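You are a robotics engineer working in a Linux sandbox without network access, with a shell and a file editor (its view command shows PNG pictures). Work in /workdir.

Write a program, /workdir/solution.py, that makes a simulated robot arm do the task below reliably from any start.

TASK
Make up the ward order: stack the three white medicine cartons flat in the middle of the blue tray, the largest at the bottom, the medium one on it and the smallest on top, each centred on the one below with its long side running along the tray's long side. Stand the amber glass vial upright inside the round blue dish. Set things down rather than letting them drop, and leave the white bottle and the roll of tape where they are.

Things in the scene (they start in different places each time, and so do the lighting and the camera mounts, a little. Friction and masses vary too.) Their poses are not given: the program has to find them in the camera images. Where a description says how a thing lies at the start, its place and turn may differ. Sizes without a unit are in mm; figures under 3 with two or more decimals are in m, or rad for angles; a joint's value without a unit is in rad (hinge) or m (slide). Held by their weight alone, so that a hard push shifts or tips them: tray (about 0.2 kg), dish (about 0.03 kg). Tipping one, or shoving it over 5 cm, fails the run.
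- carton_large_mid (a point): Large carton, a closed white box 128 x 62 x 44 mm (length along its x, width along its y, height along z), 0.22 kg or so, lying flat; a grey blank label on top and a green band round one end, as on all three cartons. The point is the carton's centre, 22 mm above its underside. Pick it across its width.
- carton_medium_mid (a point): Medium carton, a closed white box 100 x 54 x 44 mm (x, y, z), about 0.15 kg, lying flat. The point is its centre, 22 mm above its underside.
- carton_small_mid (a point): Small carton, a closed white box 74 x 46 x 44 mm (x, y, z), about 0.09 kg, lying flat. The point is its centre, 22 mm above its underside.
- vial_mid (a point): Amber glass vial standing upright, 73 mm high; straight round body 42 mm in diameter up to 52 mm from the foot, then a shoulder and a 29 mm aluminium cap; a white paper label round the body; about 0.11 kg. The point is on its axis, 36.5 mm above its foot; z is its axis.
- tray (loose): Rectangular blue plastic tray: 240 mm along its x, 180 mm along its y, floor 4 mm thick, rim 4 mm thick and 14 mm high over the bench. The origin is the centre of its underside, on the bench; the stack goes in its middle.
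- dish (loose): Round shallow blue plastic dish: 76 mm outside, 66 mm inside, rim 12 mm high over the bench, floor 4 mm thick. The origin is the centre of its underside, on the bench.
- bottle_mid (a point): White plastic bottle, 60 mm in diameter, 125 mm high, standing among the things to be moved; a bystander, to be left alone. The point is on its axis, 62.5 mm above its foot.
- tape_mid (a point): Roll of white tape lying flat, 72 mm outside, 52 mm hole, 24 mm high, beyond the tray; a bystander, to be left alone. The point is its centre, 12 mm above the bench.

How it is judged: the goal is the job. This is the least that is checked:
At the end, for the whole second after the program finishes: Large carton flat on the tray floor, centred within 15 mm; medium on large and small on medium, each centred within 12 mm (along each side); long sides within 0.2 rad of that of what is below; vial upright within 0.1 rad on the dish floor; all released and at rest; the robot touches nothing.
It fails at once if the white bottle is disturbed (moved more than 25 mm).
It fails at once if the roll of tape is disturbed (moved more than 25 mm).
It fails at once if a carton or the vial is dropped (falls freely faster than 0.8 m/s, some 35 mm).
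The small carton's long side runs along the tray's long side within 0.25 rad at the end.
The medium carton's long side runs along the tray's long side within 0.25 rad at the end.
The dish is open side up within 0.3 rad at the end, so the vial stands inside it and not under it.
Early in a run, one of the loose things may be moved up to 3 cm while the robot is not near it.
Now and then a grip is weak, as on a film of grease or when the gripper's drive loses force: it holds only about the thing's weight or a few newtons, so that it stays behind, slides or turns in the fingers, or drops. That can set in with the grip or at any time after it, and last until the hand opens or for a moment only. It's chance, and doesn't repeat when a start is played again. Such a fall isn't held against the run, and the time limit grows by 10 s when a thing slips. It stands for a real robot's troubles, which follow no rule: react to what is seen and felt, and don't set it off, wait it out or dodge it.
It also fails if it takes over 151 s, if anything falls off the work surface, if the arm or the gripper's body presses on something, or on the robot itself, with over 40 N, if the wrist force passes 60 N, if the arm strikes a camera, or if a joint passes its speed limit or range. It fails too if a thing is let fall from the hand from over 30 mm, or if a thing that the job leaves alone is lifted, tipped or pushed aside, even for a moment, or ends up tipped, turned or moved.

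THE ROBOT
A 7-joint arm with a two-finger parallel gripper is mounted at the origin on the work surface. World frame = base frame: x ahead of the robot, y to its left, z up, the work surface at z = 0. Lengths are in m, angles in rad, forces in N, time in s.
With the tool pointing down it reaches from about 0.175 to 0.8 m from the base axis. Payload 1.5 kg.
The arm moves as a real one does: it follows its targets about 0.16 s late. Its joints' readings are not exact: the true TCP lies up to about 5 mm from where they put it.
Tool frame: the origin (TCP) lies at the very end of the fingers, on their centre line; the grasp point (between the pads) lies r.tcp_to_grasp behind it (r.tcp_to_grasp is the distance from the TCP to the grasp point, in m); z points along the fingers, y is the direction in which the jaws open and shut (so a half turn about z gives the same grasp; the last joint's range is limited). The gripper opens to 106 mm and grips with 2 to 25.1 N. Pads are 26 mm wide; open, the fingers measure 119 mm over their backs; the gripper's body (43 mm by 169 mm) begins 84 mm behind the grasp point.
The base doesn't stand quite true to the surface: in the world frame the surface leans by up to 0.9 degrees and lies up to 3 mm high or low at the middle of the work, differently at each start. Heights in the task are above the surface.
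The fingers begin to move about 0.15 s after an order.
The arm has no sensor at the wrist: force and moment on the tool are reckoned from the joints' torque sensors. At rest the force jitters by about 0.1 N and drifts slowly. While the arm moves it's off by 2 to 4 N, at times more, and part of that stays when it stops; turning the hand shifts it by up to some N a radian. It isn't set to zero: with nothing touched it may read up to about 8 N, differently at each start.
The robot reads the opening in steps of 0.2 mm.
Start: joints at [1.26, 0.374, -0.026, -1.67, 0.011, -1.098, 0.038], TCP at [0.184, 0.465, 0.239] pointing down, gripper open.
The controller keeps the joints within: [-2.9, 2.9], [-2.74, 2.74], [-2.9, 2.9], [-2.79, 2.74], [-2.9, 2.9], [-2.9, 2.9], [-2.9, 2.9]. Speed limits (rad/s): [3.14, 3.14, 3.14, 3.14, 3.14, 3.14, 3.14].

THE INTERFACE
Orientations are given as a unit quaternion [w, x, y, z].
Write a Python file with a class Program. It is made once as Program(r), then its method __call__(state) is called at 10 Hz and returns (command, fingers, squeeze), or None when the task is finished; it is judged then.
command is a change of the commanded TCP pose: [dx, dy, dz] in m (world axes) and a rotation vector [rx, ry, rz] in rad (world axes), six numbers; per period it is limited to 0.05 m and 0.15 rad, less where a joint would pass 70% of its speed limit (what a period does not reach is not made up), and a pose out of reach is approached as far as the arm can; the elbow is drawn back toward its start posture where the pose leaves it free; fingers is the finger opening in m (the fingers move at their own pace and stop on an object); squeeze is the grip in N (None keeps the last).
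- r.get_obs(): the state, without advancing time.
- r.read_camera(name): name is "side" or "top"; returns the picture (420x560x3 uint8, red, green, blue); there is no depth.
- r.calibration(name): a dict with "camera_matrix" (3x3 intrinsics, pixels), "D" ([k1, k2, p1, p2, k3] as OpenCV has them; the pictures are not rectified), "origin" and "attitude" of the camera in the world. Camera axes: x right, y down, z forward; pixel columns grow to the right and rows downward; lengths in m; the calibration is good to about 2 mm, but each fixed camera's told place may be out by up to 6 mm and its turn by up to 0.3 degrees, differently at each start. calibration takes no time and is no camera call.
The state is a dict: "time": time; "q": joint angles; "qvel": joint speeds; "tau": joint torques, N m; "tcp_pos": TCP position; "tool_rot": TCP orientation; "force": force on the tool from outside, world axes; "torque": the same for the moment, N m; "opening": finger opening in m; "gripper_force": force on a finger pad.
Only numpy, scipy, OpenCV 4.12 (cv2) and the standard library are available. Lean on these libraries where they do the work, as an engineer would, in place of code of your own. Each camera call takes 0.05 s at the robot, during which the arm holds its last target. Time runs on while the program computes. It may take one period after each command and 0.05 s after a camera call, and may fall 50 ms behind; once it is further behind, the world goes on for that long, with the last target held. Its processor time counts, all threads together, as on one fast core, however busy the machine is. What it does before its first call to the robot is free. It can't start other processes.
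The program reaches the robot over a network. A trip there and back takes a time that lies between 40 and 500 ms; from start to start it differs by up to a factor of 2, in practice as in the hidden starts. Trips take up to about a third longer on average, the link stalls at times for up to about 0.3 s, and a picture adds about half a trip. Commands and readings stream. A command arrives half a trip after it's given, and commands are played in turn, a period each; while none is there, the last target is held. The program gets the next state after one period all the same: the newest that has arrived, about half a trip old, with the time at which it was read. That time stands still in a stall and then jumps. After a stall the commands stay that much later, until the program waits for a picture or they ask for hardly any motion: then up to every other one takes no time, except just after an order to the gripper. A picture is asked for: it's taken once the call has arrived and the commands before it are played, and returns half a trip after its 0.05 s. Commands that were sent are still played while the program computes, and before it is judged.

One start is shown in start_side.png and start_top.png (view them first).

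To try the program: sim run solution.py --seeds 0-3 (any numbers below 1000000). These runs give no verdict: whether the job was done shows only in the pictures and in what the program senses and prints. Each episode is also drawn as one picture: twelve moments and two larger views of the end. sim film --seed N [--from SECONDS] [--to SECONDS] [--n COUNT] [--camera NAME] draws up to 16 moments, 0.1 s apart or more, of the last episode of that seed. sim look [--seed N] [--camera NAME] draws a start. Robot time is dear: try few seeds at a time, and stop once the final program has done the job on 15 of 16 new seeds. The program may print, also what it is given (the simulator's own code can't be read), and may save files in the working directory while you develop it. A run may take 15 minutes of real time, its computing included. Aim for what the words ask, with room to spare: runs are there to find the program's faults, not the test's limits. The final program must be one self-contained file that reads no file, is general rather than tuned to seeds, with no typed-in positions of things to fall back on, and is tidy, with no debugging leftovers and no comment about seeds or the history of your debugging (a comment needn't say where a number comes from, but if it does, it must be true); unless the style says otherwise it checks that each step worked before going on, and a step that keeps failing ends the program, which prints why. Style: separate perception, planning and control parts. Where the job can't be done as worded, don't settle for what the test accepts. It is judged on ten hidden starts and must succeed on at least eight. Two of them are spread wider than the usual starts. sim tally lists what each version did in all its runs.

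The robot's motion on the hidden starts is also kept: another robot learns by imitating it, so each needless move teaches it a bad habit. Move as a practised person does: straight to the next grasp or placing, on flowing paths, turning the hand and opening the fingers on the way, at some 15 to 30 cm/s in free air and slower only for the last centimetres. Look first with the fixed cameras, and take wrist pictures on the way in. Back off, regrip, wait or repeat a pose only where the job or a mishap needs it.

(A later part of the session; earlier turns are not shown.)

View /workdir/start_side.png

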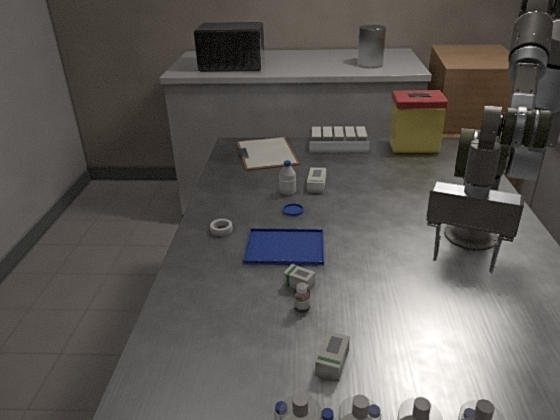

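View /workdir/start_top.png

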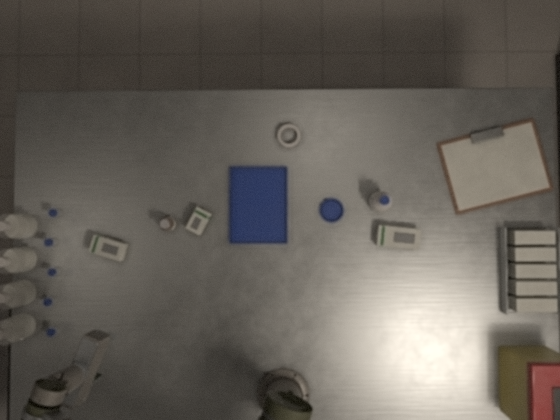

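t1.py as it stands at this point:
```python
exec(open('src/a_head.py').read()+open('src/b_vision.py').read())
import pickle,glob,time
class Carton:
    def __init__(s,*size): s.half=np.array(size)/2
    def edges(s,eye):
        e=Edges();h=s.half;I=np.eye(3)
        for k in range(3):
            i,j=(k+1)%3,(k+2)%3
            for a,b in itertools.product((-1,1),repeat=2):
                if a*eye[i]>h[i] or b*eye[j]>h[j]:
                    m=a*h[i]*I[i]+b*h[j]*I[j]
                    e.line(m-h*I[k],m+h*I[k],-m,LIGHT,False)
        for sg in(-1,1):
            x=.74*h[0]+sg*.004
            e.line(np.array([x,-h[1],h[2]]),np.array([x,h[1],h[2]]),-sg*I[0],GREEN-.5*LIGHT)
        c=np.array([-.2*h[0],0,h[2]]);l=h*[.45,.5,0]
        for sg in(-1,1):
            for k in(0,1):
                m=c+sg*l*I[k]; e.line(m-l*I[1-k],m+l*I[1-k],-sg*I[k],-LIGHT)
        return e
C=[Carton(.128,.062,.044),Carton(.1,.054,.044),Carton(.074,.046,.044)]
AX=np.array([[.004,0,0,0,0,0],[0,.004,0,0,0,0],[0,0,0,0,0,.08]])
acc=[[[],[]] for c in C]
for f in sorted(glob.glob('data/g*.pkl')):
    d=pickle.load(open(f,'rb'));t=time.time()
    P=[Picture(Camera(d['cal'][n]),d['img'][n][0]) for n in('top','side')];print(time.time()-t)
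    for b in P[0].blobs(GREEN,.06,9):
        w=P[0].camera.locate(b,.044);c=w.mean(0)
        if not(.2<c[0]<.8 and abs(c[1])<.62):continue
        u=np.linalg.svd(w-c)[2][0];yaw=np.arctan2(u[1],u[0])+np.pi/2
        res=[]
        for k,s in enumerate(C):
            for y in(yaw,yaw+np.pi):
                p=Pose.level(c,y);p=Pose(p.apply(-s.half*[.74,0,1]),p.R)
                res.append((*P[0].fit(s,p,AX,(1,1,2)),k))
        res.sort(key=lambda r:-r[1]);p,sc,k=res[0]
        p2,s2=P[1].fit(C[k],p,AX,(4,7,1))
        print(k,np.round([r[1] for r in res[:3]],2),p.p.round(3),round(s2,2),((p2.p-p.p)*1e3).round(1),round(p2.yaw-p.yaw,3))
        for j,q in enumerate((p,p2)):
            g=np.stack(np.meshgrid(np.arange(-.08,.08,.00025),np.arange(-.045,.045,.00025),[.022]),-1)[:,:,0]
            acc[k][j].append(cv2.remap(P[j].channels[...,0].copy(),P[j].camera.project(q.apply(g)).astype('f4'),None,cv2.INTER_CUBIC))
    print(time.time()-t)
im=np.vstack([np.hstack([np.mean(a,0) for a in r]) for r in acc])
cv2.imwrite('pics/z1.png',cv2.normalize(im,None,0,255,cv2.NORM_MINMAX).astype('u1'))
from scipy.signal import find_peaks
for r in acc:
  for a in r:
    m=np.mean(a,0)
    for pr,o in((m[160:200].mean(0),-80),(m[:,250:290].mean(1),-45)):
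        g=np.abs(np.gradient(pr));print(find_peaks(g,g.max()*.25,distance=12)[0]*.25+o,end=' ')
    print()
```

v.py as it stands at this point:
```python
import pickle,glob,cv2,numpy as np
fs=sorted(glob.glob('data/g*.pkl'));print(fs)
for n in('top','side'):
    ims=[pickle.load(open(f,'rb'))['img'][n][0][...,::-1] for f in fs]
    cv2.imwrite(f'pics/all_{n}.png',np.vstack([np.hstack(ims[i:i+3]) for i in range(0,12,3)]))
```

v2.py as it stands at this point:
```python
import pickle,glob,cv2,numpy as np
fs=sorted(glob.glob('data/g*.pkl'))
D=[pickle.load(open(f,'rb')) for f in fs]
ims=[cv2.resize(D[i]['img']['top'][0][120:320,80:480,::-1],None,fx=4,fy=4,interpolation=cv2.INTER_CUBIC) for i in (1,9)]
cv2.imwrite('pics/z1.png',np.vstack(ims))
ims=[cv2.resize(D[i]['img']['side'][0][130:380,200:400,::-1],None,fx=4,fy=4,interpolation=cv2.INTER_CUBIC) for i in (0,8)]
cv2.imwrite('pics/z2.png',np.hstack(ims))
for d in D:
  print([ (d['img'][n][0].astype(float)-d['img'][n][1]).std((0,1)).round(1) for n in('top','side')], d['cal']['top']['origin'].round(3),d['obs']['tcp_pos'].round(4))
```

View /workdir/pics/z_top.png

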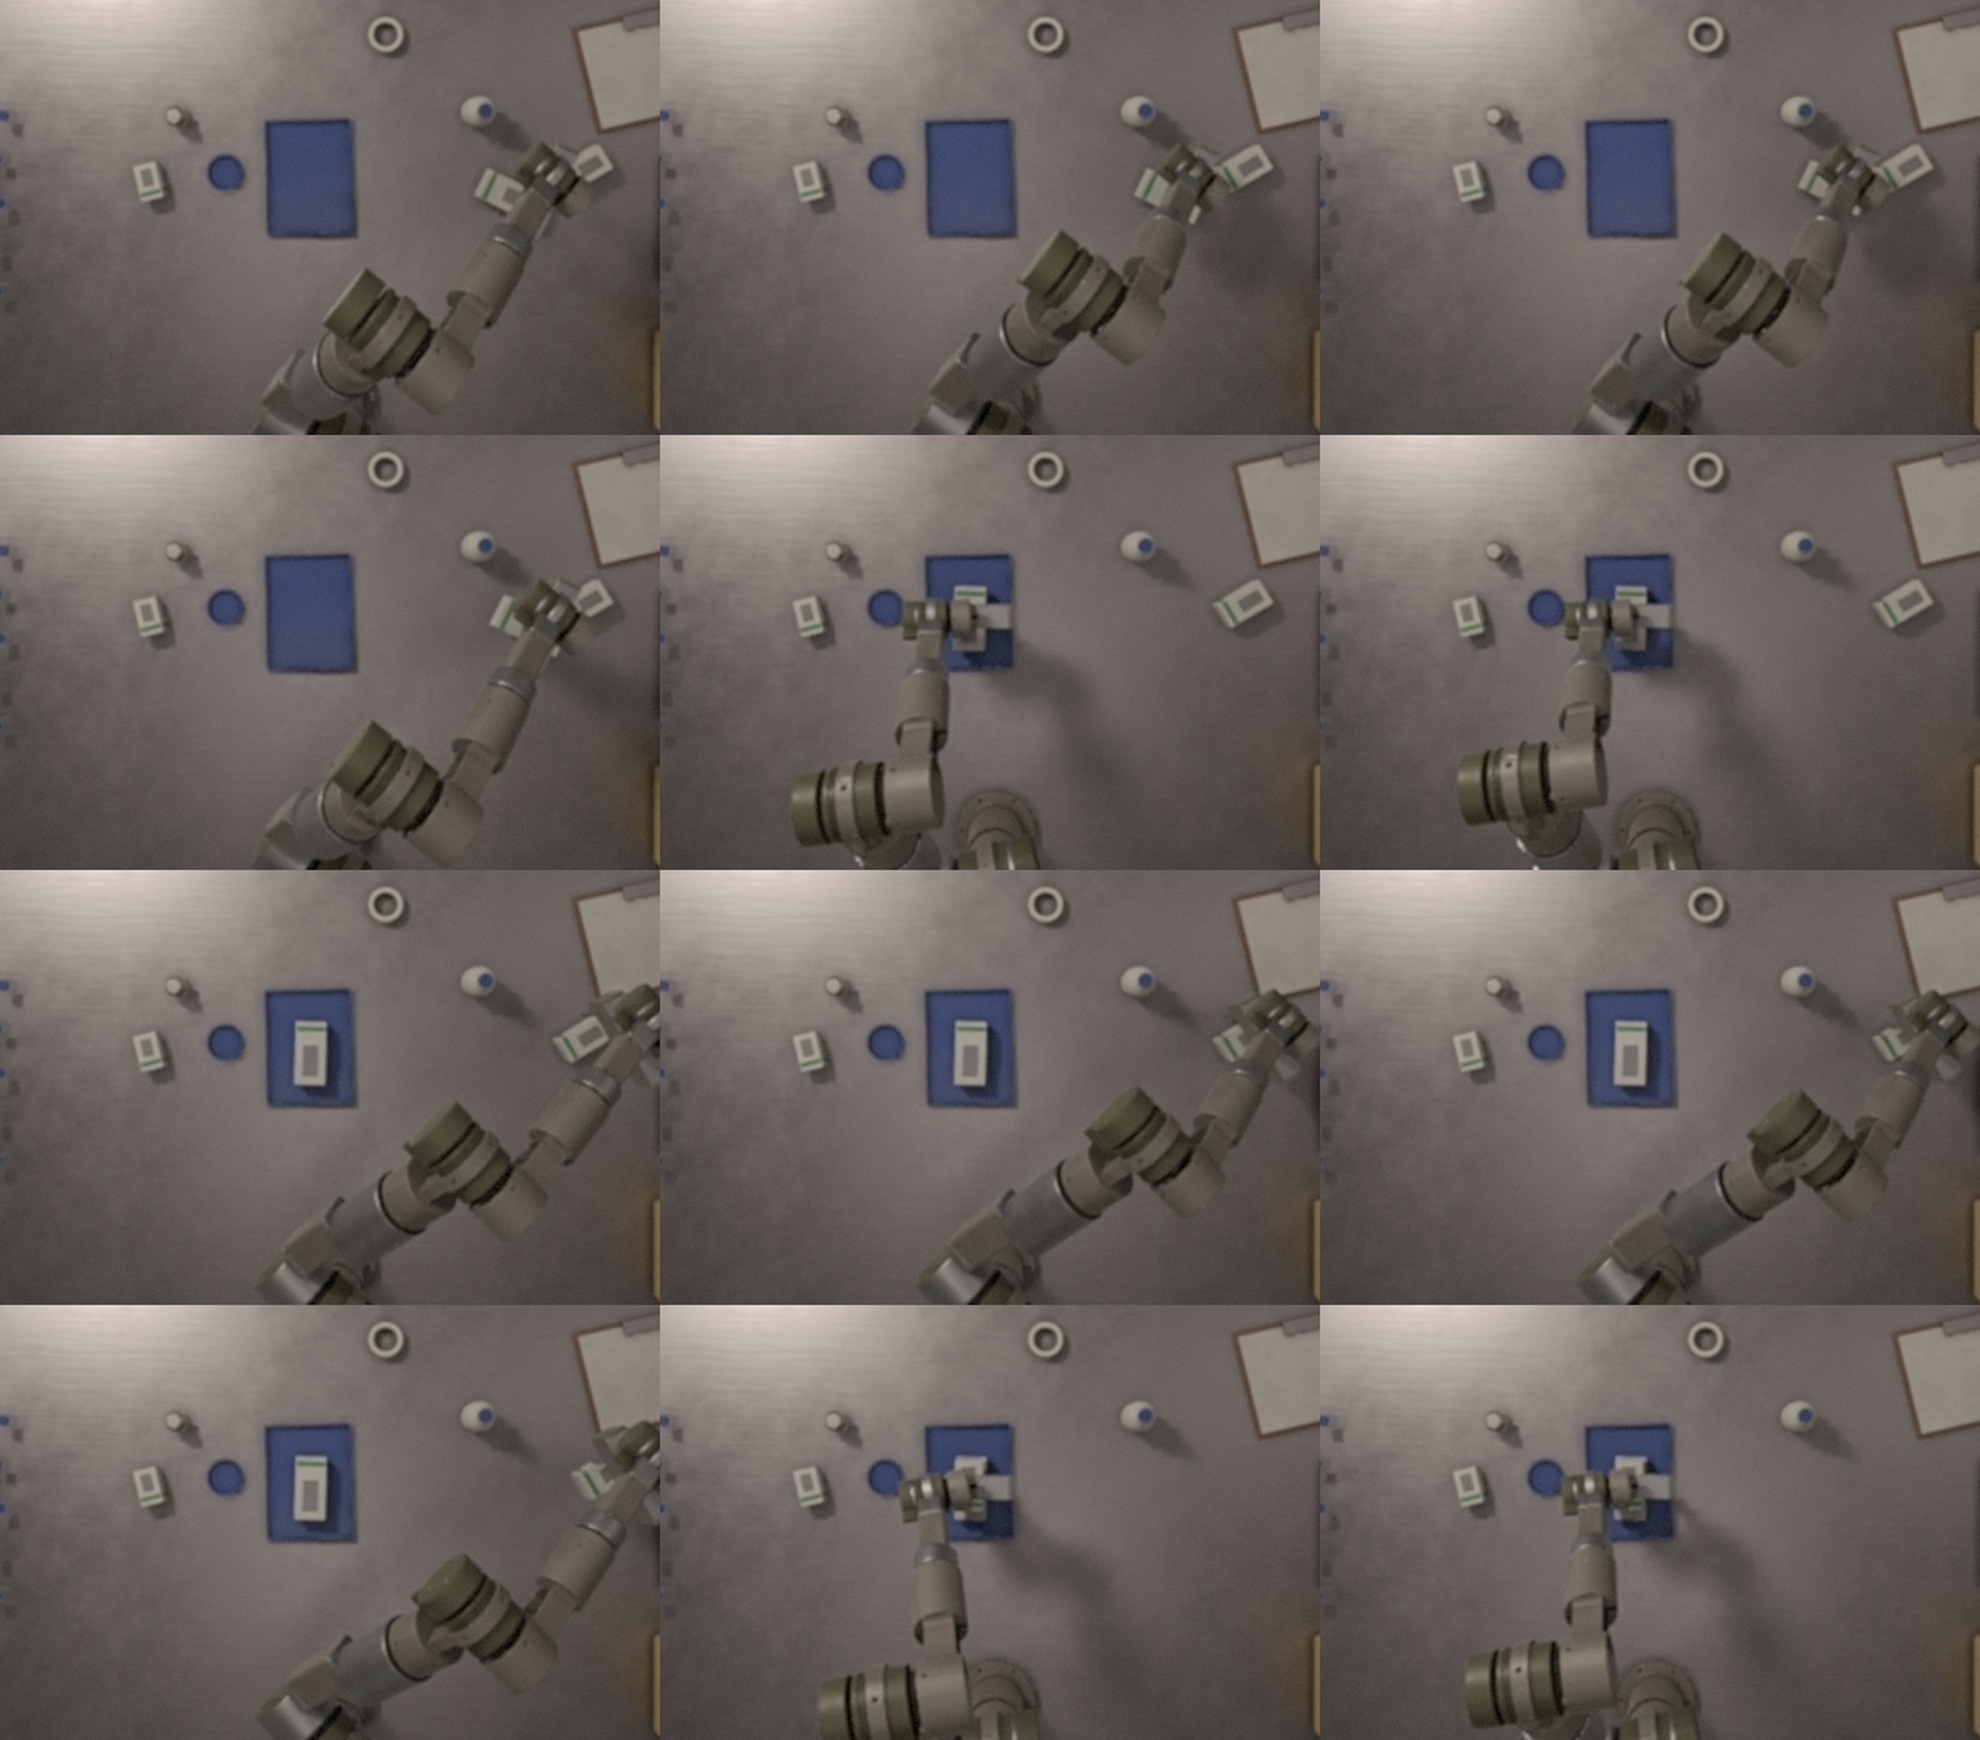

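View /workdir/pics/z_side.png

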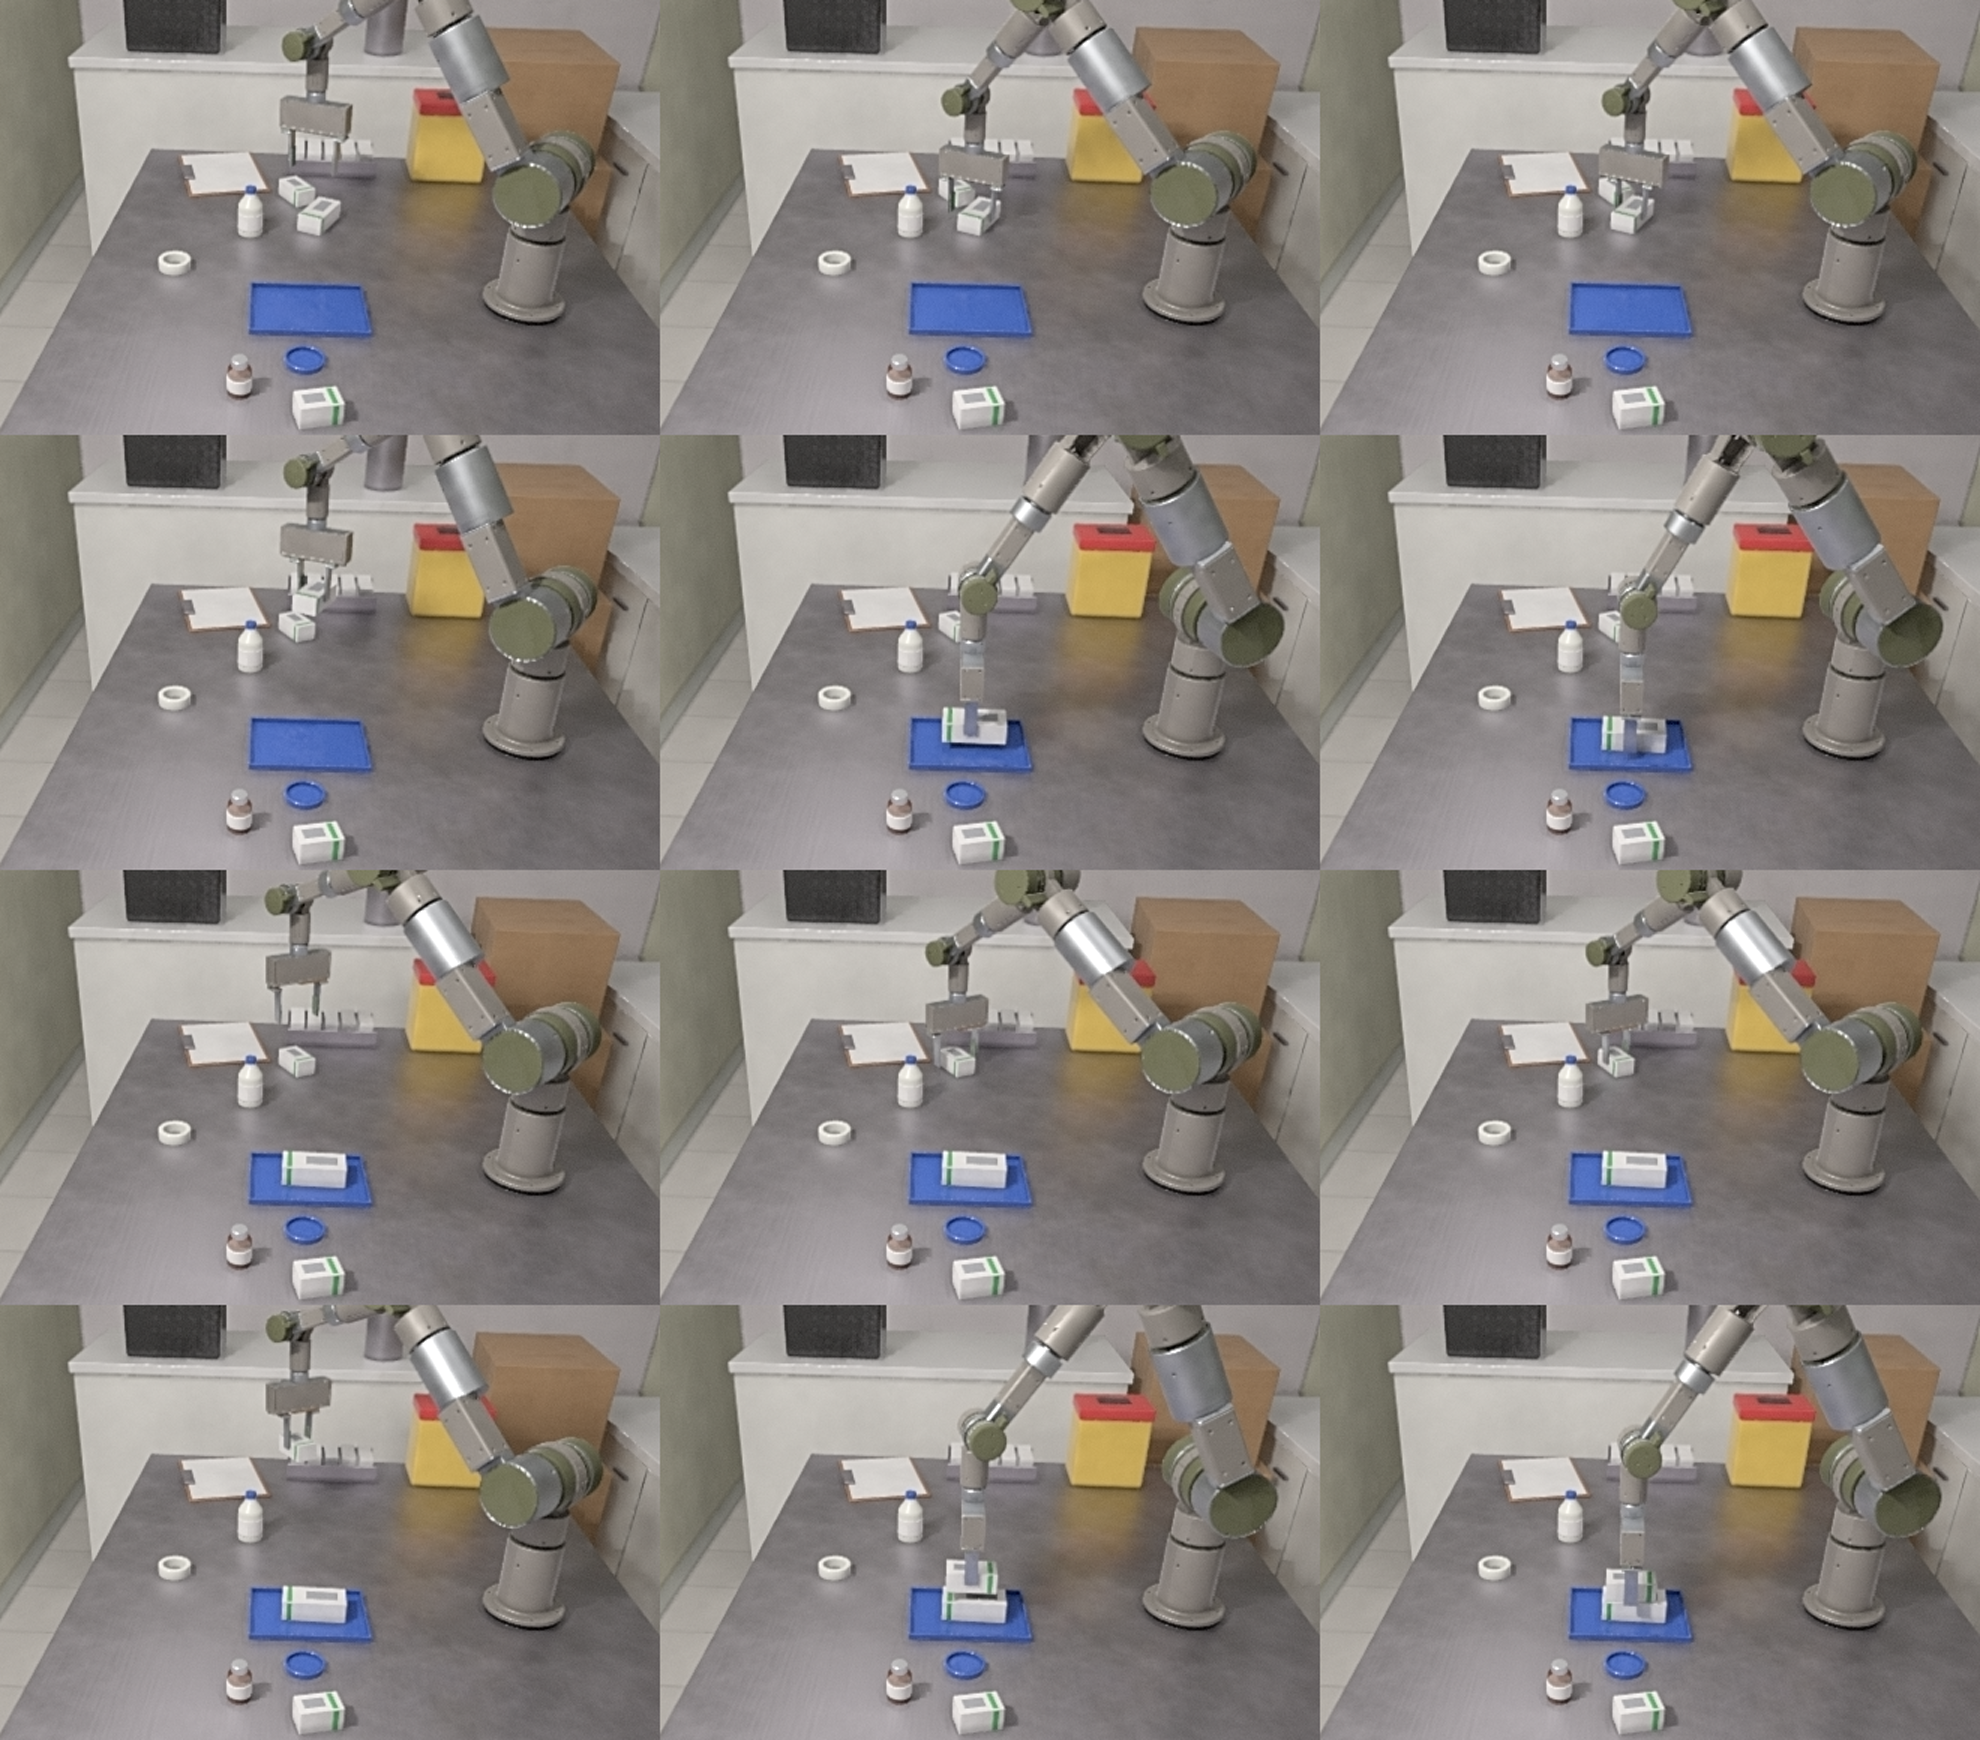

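```bash
cd /workdir; cat > t2.py <<'E'
exec(open('src/a_head.py').read()+open('src/b_vision.py').read())
import pickle,glob
class B:
    def __init__(s,*size): s.half=np.array(size)/2
    def edges(s,eye):
        e=Edges();h=s.half;I=np.eye(3)
        for k in range(3):
            i,j=(k+1)%3,(k+2)%3
            for a,b in itertools.product((-1,1),repeat=2):
                if a*eye[i]>h[i] or b*eye[j]>h[j]:
                    m=a*h[i]*I[i]+b*h[j]*I[j]
                    e.line(m-h*I[k],m+h*I[k],-m,LIGHT,False)
        return e
D=[pickle.load(open(f,'rb')) for f in sorted(glob.glob('data/g*.pkl'))]
ims=[[],[]];S=[]
for d in D:
    T=Pose(d['obs']['tcp_pos'],from_quaternion(d['obs']['tool_rot']));row=[]
    for j,n in enumerate(('top','side')):
        P=Picture(Camera(d['cal'][n]),d['img'][n][0])
        AX=np.eye(6)[[0,1+j]]*.003
        r=[P.fit(B(.043,.169,h),T@Pose.level([0,0,-.0955-h/2]),AX,(5,5)) for h in np.arange(.05,.085,.003)]
        row.append([x[1] for x in r])
        h=.065;p0=T@Pose.level([0,0,-.0955-h/2]);p,sc=r[5];print(n,((p.p-p0.p)*1e3).round(1),round(sc,2),end=' ')
        im=cv2.resize(cv2.undistort(d['img'][n][0],P.camera.K,P.camera.D)[...,::-1],None,fx=3,fy=3,interpolation=2)
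        for u in P.camera.project(p.apply(B(.043,.169,h).edges(p.inverse().apply(P.camera.pose.p)).arrays()[0])):cv2.circle(im,tuple((u*3+1.5).astype(int)),1,(0,0,255),-1)
        c=(P.camera.project(p.p)*3).astype(int);im=cv2.copyMakeBorder(im,170,170,170,170,0)
        ims[j].append(im[c[1]:c[1]+340,c[0]:c[0]+340])
    print();S.append(row)
print(np.mean(S,0).round(2))
cv2.imwrite('pics/z1.png',np.vstack([np.hstack(x[i:i+6]) for i in (0,6) for x in ims]))
# side-on averages of vial and bottle
V=[(347,246),(402,240),(366,188),(412,261),(157,226),(177,208),(423,229),(189,221),(364,265),(456,251),(369,222),(226,196)]
out=[]
for i,px,z in((5,(279,291),.03),(7,(292,273),.03),(0,(259,266),.06),(10,(293,308),.06)):
    d=D[i];c=Camera(d['cal']['side']);p=c.locate(px,z);v=unit((c.pose.p-p)*[1,1,0]);u=np.cross(UP,v)
    X,Z=np.meshgrid(np.arange(-.05,.05,.00025),np.arange(.16,-.04,-.00025))
    g=p*[1,1,0]+X[...,None]*u+Z[...,None]*UP
    im=cv2.remap(cv2.undistort(d['img']['side'][0],c.K,c.D)[...,::-1].copy(),c.project(g).astype('f4'),None,2)
    im[::40,::4]=255;out.append(im);print('elev',np.degrees(np.arcsin(unit(c.pose.p-p)[2])))
cv2.imwrite('pics/z2.png',np.hstack(out))
E
python3 t2.py
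```

View /workdir/pics/z1.png

View /workdir/pics/z2.png

```text
top [-10.4  13.7   0. ] 2.41 side [-1.3  0.   7.4] 1.8 
top [3.5 5.8 0. ] 2.56 side [-2.3  0.   5.7] 2.2 
top [2.1 4.4 0. ] 1.86 side [4.4 0.  1.7] 2.15 
top [-5.8  6.   0. ] 1.66 side [0.3 0.  7. ] 2.12 
top [-0.5  3.3  0. ] 2.42 side [-1.   0.   8.6] 2.31 
top [-5.   0.5  0. ] 1.72 side [-3.3  0.  14.5] 2.07 
top [-6.8 -1.6  0. ] 1.66 side [-6.2  0.   7.7] 2.16 
top [-8.2  0.7  0. ] 1.78 side [1.8 0.  9.7] 1.61 
top [-2.8  3.5  0. ] 1.62 side [-2.5  0.  15. ] 2.59 
top [3.2 6.2 0. ] 2.42 side [ 0.5  0.  -0.7] 2.31 
top [-5.4  7.   0. ] 2.43 side [-5.8  0.   3.7] 1.8 
top [-12.    2.2   0. ] 1.86 side [ 4.8  0.  13.1] 2.41 
[[1.91 1.96 1.99 2.01 2.02 2.03 2.04 2.04 2.03 2.01 1.98 1.95]
 [1.77 1.72 1.73 1.94 2.06 2.13 2.23 2.24 2.14 2.04 2.   1.99]]
elev 37.81201555664673
elev 38.7841349135419
elev 36.305684082225234
elev 41.67116914839994
```

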